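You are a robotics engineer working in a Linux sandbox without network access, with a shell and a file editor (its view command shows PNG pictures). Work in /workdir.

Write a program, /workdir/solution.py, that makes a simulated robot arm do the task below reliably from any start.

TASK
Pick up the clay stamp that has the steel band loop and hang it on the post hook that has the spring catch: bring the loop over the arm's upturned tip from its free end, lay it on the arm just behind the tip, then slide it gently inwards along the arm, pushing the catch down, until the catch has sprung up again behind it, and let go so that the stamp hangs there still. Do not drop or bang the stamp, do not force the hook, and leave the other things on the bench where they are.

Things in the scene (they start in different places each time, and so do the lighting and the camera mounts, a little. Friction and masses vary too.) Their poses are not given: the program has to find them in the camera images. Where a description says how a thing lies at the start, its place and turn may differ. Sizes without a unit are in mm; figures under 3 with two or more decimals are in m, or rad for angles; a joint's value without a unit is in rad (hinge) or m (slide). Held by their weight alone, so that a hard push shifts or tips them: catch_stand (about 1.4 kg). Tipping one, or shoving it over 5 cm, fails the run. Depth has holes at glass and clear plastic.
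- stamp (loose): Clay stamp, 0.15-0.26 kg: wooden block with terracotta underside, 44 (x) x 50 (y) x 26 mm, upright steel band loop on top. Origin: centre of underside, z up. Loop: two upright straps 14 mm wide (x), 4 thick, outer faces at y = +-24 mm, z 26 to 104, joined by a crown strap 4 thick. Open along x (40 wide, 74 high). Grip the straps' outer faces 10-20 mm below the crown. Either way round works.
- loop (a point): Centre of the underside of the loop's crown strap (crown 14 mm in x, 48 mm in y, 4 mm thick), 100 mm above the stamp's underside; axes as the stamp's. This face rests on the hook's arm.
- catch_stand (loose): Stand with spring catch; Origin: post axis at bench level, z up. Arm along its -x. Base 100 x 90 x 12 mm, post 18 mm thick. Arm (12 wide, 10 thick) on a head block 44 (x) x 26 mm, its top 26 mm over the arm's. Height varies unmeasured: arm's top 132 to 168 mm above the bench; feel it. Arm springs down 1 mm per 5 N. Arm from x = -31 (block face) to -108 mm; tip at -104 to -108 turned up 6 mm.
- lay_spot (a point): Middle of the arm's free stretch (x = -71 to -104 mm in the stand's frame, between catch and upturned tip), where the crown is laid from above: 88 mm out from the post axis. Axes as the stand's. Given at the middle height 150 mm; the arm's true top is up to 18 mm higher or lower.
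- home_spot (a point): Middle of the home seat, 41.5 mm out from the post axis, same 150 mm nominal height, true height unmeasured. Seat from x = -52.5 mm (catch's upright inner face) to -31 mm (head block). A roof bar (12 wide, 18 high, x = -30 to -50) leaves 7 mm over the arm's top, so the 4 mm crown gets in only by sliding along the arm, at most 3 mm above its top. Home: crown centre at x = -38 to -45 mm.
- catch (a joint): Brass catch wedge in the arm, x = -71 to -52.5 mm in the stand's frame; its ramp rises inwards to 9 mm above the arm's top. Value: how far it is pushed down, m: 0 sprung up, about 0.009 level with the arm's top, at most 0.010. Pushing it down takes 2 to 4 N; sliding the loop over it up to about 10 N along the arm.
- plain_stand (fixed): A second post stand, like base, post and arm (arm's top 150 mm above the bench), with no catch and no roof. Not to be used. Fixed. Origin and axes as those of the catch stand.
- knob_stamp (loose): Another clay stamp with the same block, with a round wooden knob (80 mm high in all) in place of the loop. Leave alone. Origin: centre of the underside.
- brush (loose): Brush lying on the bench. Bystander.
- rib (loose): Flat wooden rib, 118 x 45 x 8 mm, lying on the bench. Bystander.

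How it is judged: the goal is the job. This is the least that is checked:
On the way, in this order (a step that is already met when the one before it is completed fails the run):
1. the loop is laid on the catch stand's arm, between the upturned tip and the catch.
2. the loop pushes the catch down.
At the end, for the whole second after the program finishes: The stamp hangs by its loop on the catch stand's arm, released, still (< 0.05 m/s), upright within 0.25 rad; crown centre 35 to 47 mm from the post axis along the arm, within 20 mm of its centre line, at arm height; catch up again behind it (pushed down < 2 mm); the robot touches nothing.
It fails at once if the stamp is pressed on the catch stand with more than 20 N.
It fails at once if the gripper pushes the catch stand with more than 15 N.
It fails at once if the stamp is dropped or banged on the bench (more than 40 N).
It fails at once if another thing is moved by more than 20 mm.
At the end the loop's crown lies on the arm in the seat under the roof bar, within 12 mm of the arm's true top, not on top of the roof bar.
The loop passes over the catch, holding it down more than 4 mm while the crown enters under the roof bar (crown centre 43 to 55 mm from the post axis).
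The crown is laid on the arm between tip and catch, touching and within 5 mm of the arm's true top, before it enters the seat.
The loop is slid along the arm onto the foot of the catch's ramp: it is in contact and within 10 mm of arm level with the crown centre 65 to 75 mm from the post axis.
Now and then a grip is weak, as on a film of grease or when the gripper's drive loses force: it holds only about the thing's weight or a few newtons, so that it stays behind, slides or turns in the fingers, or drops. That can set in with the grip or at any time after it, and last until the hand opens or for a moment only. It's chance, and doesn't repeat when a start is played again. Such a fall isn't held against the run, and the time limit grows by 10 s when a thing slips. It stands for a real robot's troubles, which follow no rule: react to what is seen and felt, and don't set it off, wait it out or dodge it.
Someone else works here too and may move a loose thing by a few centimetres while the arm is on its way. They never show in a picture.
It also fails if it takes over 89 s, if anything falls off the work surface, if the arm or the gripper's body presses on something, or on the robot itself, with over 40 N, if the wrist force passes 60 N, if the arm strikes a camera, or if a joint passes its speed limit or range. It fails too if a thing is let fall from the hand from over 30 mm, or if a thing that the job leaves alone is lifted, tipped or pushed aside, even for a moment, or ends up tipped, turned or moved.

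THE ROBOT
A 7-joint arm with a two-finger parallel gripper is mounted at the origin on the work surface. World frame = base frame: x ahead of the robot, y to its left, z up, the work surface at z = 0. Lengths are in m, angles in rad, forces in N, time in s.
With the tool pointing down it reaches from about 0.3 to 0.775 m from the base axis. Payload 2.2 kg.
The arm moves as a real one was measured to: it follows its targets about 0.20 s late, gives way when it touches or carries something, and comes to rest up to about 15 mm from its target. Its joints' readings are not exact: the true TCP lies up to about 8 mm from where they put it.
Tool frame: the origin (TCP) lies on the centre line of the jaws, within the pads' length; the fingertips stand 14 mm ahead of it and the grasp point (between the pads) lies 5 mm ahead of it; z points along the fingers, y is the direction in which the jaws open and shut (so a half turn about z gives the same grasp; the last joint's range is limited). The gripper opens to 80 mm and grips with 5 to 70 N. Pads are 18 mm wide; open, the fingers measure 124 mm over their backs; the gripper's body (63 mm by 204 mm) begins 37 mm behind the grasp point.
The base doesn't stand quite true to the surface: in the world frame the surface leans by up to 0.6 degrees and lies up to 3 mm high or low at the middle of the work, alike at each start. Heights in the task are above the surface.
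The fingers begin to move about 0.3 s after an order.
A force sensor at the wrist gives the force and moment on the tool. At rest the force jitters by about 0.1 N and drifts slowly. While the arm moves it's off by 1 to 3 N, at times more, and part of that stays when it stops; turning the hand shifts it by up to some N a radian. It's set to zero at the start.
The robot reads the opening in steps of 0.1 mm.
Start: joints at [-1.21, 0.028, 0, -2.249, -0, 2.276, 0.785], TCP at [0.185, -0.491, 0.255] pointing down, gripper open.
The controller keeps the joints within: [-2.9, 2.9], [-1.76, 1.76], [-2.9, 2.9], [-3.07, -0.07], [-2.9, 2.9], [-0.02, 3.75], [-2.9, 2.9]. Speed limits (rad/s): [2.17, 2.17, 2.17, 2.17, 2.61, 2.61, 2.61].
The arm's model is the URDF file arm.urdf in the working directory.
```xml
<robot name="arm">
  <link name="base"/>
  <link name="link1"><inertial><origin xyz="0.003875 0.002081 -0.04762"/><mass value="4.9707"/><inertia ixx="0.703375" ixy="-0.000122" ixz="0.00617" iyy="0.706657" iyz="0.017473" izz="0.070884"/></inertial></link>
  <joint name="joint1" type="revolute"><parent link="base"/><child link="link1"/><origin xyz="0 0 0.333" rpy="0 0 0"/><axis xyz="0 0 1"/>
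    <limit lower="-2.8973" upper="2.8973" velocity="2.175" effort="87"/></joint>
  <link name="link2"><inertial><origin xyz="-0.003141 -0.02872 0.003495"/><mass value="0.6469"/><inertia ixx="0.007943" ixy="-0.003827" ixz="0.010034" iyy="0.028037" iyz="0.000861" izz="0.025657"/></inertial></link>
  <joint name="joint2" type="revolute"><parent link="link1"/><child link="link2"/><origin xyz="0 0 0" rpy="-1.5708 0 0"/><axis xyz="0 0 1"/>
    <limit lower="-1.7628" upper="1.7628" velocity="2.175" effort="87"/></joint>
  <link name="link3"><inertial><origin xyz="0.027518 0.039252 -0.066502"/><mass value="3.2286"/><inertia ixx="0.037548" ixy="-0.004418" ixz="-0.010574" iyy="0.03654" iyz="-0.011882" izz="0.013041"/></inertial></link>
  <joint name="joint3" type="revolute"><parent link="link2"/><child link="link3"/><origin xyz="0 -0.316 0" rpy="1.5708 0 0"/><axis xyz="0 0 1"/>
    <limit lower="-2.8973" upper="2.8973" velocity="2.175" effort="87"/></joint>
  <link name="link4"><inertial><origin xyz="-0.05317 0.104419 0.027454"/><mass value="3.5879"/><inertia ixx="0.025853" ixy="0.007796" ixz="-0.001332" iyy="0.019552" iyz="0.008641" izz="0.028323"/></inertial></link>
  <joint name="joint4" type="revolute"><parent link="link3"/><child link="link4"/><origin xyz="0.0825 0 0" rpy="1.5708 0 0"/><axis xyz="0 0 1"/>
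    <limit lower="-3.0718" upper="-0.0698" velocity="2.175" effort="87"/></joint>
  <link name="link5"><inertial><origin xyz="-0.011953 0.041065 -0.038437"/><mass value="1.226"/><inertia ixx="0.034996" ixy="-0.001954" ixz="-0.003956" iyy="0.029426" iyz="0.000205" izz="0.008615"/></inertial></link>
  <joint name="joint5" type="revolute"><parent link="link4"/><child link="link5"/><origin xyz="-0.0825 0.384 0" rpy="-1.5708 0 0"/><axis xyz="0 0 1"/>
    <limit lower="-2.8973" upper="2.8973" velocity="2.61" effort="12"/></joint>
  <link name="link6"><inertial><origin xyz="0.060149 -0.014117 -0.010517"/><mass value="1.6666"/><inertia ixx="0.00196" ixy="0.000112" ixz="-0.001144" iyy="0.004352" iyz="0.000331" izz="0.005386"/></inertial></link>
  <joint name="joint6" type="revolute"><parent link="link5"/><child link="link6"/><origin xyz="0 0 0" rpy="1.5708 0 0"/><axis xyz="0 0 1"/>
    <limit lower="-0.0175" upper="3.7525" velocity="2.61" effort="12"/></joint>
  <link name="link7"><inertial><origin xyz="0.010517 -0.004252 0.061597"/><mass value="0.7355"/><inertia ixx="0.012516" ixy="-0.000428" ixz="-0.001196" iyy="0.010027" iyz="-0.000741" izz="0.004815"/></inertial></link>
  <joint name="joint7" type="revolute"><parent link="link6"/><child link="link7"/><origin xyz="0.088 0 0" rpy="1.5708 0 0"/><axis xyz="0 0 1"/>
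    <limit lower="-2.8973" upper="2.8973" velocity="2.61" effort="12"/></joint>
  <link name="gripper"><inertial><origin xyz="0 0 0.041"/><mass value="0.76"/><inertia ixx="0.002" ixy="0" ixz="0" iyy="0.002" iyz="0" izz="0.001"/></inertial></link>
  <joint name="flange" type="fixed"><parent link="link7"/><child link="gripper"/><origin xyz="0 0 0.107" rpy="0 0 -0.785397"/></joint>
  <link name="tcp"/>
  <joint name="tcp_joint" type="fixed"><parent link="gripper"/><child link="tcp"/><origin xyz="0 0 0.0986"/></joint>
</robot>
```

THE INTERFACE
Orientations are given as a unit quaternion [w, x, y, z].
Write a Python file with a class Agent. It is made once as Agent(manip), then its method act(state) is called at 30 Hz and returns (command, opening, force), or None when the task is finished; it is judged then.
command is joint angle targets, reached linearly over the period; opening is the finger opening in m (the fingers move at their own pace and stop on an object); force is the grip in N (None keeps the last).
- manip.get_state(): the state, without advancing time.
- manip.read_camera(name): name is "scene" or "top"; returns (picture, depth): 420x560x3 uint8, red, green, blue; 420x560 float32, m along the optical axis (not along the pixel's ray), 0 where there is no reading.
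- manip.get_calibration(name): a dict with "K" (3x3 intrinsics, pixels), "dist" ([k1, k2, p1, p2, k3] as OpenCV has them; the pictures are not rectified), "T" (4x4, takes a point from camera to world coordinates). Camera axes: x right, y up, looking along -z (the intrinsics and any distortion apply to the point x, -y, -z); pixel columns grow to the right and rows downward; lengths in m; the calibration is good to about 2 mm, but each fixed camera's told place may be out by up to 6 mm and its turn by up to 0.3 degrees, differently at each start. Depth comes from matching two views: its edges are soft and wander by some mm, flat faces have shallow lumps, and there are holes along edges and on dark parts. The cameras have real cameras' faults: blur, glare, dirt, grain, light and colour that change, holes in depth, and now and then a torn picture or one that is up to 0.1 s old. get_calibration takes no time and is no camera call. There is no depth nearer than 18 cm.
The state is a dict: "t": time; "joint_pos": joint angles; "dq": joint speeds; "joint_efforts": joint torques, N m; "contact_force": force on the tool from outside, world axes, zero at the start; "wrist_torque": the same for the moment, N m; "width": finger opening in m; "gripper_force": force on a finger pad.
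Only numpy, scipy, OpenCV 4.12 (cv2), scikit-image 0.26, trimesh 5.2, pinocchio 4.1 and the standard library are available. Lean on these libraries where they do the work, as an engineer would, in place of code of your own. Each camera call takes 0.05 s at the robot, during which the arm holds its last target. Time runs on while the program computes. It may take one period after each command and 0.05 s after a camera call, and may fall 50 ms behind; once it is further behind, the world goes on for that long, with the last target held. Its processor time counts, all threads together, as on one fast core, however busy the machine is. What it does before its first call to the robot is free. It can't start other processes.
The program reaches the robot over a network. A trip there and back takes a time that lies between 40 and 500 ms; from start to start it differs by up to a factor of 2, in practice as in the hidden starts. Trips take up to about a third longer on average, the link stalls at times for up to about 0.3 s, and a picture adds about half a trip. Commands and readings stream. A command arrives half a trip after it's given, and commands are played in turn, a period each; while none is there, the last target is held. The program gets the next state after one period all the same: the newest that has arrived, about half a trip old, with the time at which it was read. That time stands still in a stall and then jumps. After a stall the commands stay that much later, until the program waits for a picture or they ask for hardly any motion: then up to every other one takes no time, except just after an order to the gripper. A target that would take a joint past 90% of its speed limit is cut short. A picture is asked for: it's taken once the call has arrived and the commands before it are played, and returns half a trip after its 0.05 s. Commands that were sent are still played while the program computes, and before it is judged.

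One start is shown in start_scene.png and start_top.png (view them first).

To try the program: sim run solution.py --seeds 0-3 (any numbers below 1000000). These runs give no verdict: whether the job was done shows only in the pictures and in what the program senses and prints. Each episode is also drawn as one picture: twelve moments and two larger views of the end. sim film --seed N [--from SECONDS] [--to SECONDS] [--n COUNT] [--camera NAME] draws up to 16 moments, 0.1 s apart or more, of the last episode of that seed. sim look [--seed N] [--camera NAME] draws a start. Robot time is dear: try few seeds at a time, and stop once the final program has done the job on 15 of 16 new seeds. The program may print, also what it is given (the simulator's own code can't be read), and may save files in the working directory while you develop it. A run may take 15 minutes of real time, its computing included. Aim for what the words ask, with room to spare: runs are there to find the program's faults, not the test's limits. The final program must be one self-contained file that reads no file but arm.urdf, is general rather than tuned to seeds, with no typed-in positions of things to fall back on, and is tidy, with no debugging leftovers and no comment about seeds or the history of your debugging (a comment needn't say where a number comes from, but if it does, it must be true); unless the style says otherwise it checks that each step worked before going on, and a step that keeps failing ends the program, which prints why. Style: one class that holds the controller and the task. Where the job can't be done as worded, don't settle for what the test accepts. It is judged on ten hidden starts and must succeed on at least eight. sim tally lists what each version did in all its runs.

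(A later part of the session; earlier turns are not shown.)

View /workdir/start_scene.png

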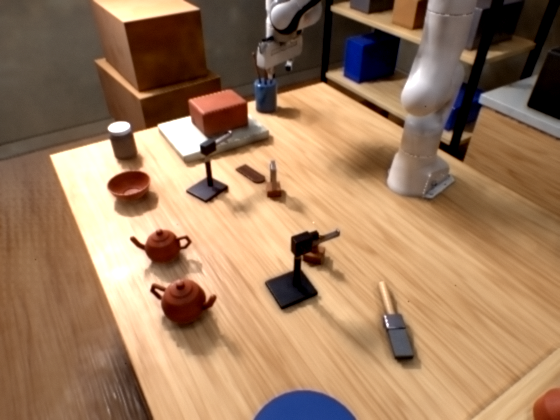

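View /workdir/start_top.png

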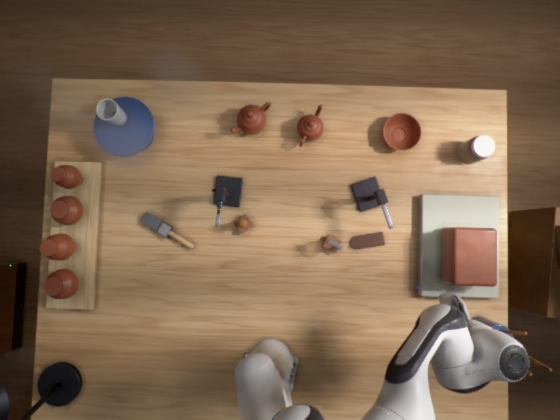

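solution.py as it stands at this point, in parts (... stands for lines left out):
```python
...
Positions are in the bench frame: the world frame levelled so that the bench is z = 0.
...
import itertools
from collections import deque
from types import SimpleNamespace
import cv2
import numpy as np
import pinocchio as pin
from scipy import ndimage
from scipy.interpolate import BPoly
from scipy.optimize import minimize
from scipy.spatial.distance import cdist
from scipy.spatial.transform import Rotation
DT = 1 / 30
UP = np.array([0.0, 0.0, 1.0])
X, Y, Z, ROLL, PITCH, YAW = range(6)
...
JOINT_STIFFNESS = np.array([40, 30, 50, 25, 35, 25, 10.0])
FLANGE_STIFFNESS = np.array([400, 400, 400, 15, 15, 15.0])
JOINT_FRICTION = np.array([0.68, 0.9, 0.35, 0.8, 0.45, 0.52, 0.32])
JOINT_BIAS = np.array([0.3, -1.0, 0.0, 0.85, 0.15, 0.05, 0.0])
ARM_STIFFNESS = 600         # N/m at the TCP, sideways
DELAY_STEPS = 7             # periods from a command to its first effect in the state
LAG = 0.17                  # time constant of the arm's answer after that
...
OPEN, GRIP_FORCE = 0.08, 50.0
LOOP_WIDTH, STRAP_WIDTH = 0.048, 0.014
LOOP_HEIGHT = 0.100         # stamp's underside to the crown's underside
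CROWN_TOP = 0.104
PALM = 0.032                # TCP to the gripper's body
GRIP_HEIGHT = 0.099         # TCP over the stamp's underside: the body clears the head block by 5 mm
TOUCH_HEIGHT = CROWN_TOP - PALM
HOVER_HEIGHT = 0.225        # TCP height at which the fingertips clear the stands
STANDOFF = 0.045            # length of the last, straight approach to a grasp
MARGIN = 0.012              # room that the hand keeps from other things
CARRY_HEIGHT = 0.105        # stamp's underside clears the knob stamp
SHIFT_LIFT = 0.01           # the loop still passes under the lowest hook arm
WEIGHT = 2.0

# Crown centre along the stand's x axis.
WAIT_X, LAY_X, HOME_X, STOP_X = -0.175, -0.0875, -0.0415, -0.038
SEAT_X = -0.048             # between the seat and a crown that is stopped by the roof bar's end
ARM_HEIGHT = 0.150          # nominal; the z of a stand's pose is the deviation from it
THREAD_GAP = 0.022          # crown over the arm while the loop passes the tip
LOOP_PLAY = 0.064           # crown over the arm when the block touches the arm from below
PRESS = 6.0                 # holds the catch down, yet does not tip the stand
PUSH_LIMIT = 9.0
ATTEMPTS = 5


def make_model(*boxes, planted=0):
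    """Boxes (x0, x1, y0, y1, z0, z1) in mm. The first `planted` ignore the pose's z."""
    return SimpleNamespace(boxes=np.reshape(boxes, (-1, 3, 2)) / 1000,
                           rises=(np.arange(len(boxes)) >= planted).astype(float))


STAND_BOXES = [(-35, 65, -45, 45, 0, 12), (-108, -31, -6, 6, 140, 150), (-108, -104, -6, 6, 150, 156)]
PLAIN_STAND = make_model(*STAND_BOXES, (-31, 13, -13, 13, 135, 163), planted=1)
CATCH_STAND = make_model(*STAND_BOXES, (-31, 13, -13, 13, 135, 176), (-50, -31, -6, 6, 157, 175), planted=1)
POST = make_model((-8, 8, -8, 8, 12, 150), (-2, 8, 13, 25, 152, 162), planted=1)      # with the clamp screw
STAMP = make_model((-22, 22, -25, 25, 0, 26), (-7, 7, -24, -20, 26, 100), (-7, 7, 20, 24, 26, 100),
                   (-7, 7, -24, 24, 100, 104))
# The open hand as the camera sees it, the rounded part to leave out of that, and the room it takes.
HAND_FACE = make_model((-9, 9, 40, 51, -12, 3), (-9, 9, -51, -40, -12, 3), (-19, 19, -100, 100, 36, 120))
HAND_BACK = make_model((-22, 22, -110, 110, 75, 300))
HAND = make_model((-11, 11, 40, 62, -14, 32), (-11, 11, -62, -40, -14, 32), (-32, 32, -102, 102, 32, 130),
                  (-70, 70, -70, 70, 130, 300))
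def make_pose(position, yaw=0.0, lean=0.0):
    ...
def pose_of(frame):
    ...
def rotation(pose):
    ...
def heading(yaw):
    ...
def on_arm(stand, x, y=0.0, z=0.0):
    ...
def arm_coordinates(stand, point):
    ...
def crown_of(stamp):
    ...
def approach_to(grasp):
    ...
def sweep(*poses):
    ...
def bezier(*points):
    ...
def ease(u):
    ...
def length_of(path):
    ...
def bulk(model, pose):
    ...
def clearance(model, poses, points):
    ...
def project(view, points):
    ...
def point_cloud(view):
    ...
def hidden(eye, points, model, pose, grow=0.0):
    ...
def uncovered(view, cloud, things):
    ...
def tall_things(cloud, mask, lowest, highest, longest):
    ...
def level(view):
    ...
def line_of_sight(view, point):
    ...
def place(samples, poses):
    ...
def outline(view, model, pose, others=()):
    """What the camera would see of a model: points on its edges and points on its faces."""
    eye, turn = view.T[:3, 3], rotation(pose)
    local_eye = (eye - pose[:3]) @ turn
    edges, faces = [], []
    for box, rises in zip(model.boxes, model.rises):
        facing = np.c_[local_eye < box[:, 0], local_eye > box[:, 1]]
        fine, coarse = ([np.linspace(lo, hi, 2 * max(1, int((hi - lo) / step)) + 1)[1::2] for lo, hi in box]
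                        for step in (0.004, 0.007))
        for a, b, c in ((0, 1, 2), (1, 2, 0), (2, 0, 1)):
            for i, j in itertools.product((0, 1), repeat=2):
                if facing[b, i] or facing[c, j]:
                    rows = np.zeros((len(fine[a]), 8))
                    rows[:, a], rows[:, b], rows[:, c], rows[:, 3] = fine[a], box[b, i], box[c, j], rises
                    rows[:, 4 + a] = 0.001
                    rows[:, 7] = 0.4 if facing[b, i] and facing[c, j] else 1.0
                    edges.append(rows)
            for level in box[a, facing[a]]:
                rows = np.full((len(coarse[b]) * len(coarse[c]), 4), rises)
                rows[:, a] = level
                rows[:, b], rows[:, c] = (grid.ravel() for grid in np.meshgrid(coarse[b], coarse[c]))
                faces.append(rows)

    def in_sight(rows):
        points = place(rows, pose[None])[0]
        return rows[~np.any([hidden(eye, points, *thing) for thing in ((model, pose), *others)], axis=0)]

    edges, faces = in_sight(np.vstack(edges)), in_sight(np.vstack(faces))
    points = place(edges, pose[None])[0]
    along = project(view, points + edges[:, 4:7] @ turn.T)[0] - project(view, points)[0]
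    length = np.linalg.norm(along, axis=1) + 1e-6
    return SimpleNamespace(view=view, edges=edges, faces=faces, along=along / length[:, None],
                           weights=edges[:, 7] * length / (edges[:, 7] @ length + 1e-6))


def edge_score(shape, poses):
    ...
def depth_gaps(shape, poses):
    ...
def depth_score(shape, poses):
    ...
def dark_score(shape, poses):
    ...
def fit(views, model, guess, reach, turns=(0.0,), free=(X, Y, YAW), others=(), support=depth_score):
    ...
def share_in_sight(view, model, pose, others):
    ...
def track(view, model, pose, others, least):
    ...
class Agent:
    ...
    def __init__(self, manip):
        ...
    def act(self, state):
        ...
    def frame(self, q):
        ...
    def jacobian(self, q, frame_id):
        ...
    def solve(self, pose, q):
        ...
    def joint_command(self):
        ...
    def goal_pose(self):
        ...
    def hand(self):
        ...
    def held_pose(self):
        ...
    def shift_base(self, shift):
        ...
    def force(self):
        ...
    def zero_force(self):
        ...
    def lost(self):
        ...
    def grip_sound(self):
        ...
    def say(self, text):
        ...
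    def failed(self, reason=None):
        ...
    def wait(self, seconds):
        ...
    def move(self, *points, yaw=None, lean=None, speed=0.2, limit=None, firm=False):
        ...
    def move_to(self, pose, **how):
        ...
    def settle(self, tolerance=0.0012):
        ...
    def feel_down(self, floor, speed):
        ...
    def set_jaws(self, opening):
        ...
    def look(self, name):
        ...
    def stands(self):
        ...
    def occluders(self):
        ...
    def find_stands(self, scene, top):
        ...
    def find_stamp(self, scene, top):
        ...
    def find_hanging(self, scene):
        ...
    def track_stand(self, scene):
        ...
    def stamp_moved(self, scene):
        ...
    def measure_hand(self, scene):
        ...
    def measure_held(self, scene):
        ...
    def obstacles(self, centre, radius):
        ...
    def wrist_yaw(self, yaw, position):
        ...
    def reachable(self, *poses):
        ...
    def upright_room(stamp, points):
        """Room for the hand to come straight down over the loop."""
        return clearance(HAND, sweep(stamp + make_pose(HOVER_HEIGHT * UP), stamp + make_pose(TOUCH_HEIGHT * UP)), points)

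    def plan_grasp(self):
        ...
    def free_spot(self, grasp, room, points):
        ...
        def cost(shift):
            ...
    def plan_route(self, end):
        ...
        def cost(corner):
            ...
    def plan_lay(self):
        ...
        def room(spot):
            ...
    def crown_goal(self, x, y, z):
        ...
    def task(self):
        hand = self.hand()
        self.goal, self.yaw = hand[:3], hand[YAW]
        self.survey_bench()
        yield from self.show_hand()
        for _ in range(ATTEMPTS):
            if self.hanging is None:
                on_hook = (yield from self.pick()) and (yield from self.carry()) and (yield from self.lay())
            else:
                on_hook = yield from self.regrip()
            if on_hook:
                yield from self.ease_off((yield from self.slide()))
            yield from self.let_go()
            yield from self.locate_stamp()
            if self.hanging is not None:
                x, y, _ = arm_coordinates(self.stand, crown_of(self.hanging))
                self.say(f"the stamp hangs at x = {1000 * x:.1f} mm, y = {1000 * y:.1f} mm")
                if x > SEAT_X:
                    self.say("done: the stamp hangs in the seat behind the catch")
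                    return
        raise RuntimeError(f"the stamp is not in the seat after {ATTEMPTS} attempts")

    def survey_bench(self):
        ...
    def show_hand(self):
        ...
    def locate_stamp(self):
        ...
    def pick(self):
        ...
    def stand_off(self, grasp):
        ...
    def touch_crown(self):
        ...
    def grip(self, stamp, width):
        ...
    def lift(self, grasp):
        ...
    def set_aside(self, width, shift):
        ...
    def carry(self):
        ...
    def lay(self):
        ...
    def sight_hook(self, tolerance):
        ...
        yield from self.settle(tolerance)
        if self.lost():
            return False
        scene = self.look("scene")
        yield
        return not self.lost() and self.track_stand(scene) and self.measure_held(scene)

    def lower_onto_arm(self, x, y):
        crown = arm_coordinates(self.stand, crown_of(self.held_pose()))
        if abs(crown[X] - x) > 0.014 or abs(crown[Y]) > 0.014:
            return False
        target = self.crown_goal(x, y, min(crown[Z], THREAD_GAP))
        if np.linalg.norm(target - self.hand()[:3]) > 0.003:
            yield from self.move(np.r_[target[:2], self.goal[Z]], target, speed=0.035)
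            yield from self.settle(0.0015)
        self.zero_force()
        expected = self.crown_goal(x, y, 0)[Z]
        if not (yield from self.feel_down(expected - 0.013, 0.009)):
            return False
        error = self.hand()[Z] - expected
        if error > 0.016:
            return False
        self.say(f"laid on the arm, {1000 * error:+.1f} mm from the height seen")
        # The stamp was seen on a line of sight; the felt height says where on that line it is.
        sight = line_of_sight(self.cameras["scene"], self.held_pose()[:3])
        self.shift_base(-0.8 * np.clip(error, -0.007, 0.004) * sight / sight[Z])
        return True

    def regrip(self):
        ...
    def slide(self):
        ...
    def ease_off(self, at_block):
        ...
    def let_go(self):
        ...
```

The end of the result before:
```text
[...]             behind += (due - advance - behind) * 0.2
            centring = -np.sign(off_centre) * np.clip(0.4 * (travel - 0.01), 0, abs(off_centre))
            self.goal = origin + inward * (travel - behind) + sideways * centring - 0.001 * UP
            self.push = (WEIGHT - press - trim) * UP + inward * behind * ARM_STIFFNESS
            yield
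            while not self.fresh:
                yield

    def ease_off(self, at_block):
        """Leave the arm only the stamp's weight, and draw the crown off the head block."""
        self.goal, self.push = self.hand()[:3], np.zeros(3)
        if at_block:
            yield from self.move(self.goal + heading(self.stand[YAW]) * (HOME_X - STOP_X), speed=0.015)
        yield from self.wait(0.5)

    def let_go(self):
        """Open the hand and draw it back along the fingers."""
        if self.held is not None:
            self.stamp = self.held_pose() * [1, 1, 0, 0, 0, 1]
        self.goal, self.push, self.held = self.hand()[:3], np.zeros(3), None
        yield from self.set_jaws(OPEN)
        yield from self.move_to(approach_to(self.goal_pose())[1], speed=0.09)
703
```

```bash
cd /workdir; python - <<'E'
s=open('solution.py').read()
def rep(a,b):
    global s
    assert s.count(a)==1,(s.count(a),a);s=s.replace(a,b)
rep("""            if on_hook:
                yield from self.ease_off((yield from self.slide()))
""","""            at_block = on_hook and (yield from self.slide())
            if on_hook:
                yield from self.ease_off(at_block)
""")
rep("                if x > SEAT_X:\n","                if x > (SEAT_X if at_block else HOME_X - 0.001):\n")
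rep("""            for level in box[a, facing[a]]:""","""            for side in box[a, facing[a]]:""")
rep("rows[:, a] = level","rows[:, a] = side")
rep('''    """What the camera would see of a model: points on its edges and points on its faces."""''',
'''    """What the camera would see of a model: points on its edges and points on its faces.

    A row is (x, y, z, rises). Edge rows add a short step along the edge and a weight, low for creases.
    """''')
rep('''        return clearance(HAND, sweep(stamp + make_pose(HOVER_HEIGHT * UP), stamp + make_pose(TOUCH_HEIGHT * UP)), points)
''','''        high, low = (stamp + make_pose(height * UP) for height in (HOVER_HEIGHT, TOUCH_HEIGHT))
        return clearance(HAND, sweep(high, low), points)
''')
rep("      # with the clamp screw","      # with the stub on the head")
rep("WEIGHT = 2.0\n","WEIGHT = 2.0                # of the stamp, roughly\n")
rep("PUSH_LIMIT = 9.0\n","PUSH_LIMIT = 9.0            # along the arm\n")
rep('''    def lower_onto_arm(self, x, y):
''','''    def lower_onto_arm(self, x, y):
        """With the arm through the loop, centre the crown over the spot and feel for the arm's top."""
''')
open('solution.py','w').write(s)
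E
awk 'length>120{print NR}' solution.py; md5sum solution.py; sim run solution.py --seeds 200-207 | tee final1.txt | grep -v printed:
```

```text
8d19ad228cb48f5856e671e919cb5503  solution.py
seed 200: ran (46.09 s, 3.11 s of it while the program computed)
  peaks (forces smoothed over 0.04 s; joint_speed as a share of its limit): {'wrist_N': 6.13, 'joint_speed': 0.65}
     33.6 s  laid on the arm, -2.9 mm from the height seen
     39.6 s  met the head block at x = -41.2 mm with 2.9 N
     43.6 s  the stamp hangs at x = -41.3 mm, y = -1.9 mm
     43.6 s  done: the stamp hangs in the seat behind the catch
seed 201: ran (44.3 s, 2.78 s of it while the program computed)
  peaks (forces smoothed over 0.04 s; joint_speed as a share of its limit): {'wrist_N': 5.96, 'joint_speed': 0.66}
     32.0 s  laid on the arm, -2.2 mm from the height seen
     38.1 s  met the head block at x = -40.2 mm with 2.8 N
     41.9 s  the stamp hangs at x = -40.4 mm, y = 0.4 mm
     41.9 s  done: the stamp hangs in the seat behind the catch
seed 202: ran (54.3 s, 2.96 s of it while the program computed)
  peaks (forces smoothed over 0.04 s; joint_speed as a share of its limit): {'wrist_N': 5.74, 'joint_speed': 0.67}
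     20.6 s  the grip weakened: the stamp is set back
     41.7 s  laid on the arm, -1.6 mm from the height seen
     47.9 s  met the head block at x = -40.1 mm with 3.2 N
     51.7 s  the stamp hangs at x = -40.2 mm, y = -0.7 mm
     51.7 s  done: the stamp hangs in the seat behind the catch
seed 203: ran (48.74 s, 3.14 s of it while the program computed)
  peaks (forces smoothed over 0.04 s; joint_speed as a share of its limit): {'wrist_N': 5.78, 'joint_speed': 0.67}; upsets: ['stamp was moved 23 mm at 9.8 s']
     11.4 s  the stamp has been moved
     35.9 s  laid on the arm, +0.4 mm from the height seen
     42.4 s  met the head block at x = -39.8 mm with 2.6 N
     46.2 s  the stamp hangs at x = -40.5 mm, y = -0.3 mm
     46.2 s  done: the stamp hangs in the seat behind the catch
seed 204: ran (58.93 s, 2.96 s of it while the program computed)
  peaks (forces smoothed over 0.04 s; joint_speed as a share of its limit): {'wrist_N': 5.42, 'joint_speed': 0.66}
     12.9 s  no room to grip upright: moving the stamp 60 mm
     45.3 s  laid on the arm, -0.7 mm from the height seen
     52.6 s  met the head block at x = -34.6 mm with 3.0 N
     56.5 s  the stamp hangs at x = -39.1 mm, y = 0.6 mm
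     56.5 s  done: the stamp hangs in the seat behind the catch
seed 205: ran (48.37 s, 2.77 s of it while the program computed)
  peaks (forces smoothed over 0.04 s; joint_speed as a share of its limit): {'wrist_N': 5.89, 'joint_speed': 0.58}; upsets: ['stamp was moved 21 mm at 6.1 s']
      7.0 s  the stamp has been moved
     35.6 s  laid on the arm, -1.4 mm from the height seen
     41.9 s  met the head block at x = -40.4 mm with 3.0 N
     45.7 s  the stamp hangs at x = -40.3 mm, y = -0.1 mm
     45.7 s  done: the stamp hangs in the seat behind the catch
seed 206: ran (47.48 s, 3.17 s of it while the program computed)
  peaks (forces smoothed over 0.04 s; joint_speed as a share of its limit): {'wrist_N': 5.71, 'joint_speed': 0.66}; upsets: ['stamp was moved 22 mm at 8.7 s']
      9.8 s  the stamp has been moved
     35.4 s  laid on the arm, -2.8 mm from the height seen
     41.3 s  met the head block at x = -41.6 mm with 2.6 N
     45.1 s  the stamp hangs at x = -39.0 mm, y = -0.6 mm
     45.1 s  done: the stamp hangs in the seat behind the catch
seed 207: ran (47.34 s, 2.7 s of it while the program computed)
  peaks (forces smoothed over 0.04 s; joint_speed as a share of its limit): {'wrist_N': 6.13, 'joint_speed': 0.62}; upsets: ['stamp was moved 16 mm at 4.6 s']
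      6.0 s  the stamp has been moved
     34.9 s  laid on the arm, -0.9 mm from the height seen
     41.0 s  met the head block at x = -41.2 mm with 3.0 N
     44.8 s  the stamp hangs at x = -40.1 mm, y = 3.5 mm
     44.8 s  done: the stamp hangs in the seat behind the catch
seed 200 drawn, picture: /workdir/pics/film_45_200.png
seed 201 drawn, picture: /workdir/pics/film_45_201.png
seed 202 drawn, picture: /workdir/pics/film_45_202.png
seed 203 drawn, picture: /workdir/pics/film_45_203.png
seed 204 drawn, picture: /workdir/pics/film_45_204.png
seed 205 drawn, picture: /workdir/pics/film_45_205.png
seed 206 drawn, picture: /workdir/pics/film_45_206.png
seed 207 drawn, picture: /workdir/pics/film_45_207.png
8 run
```

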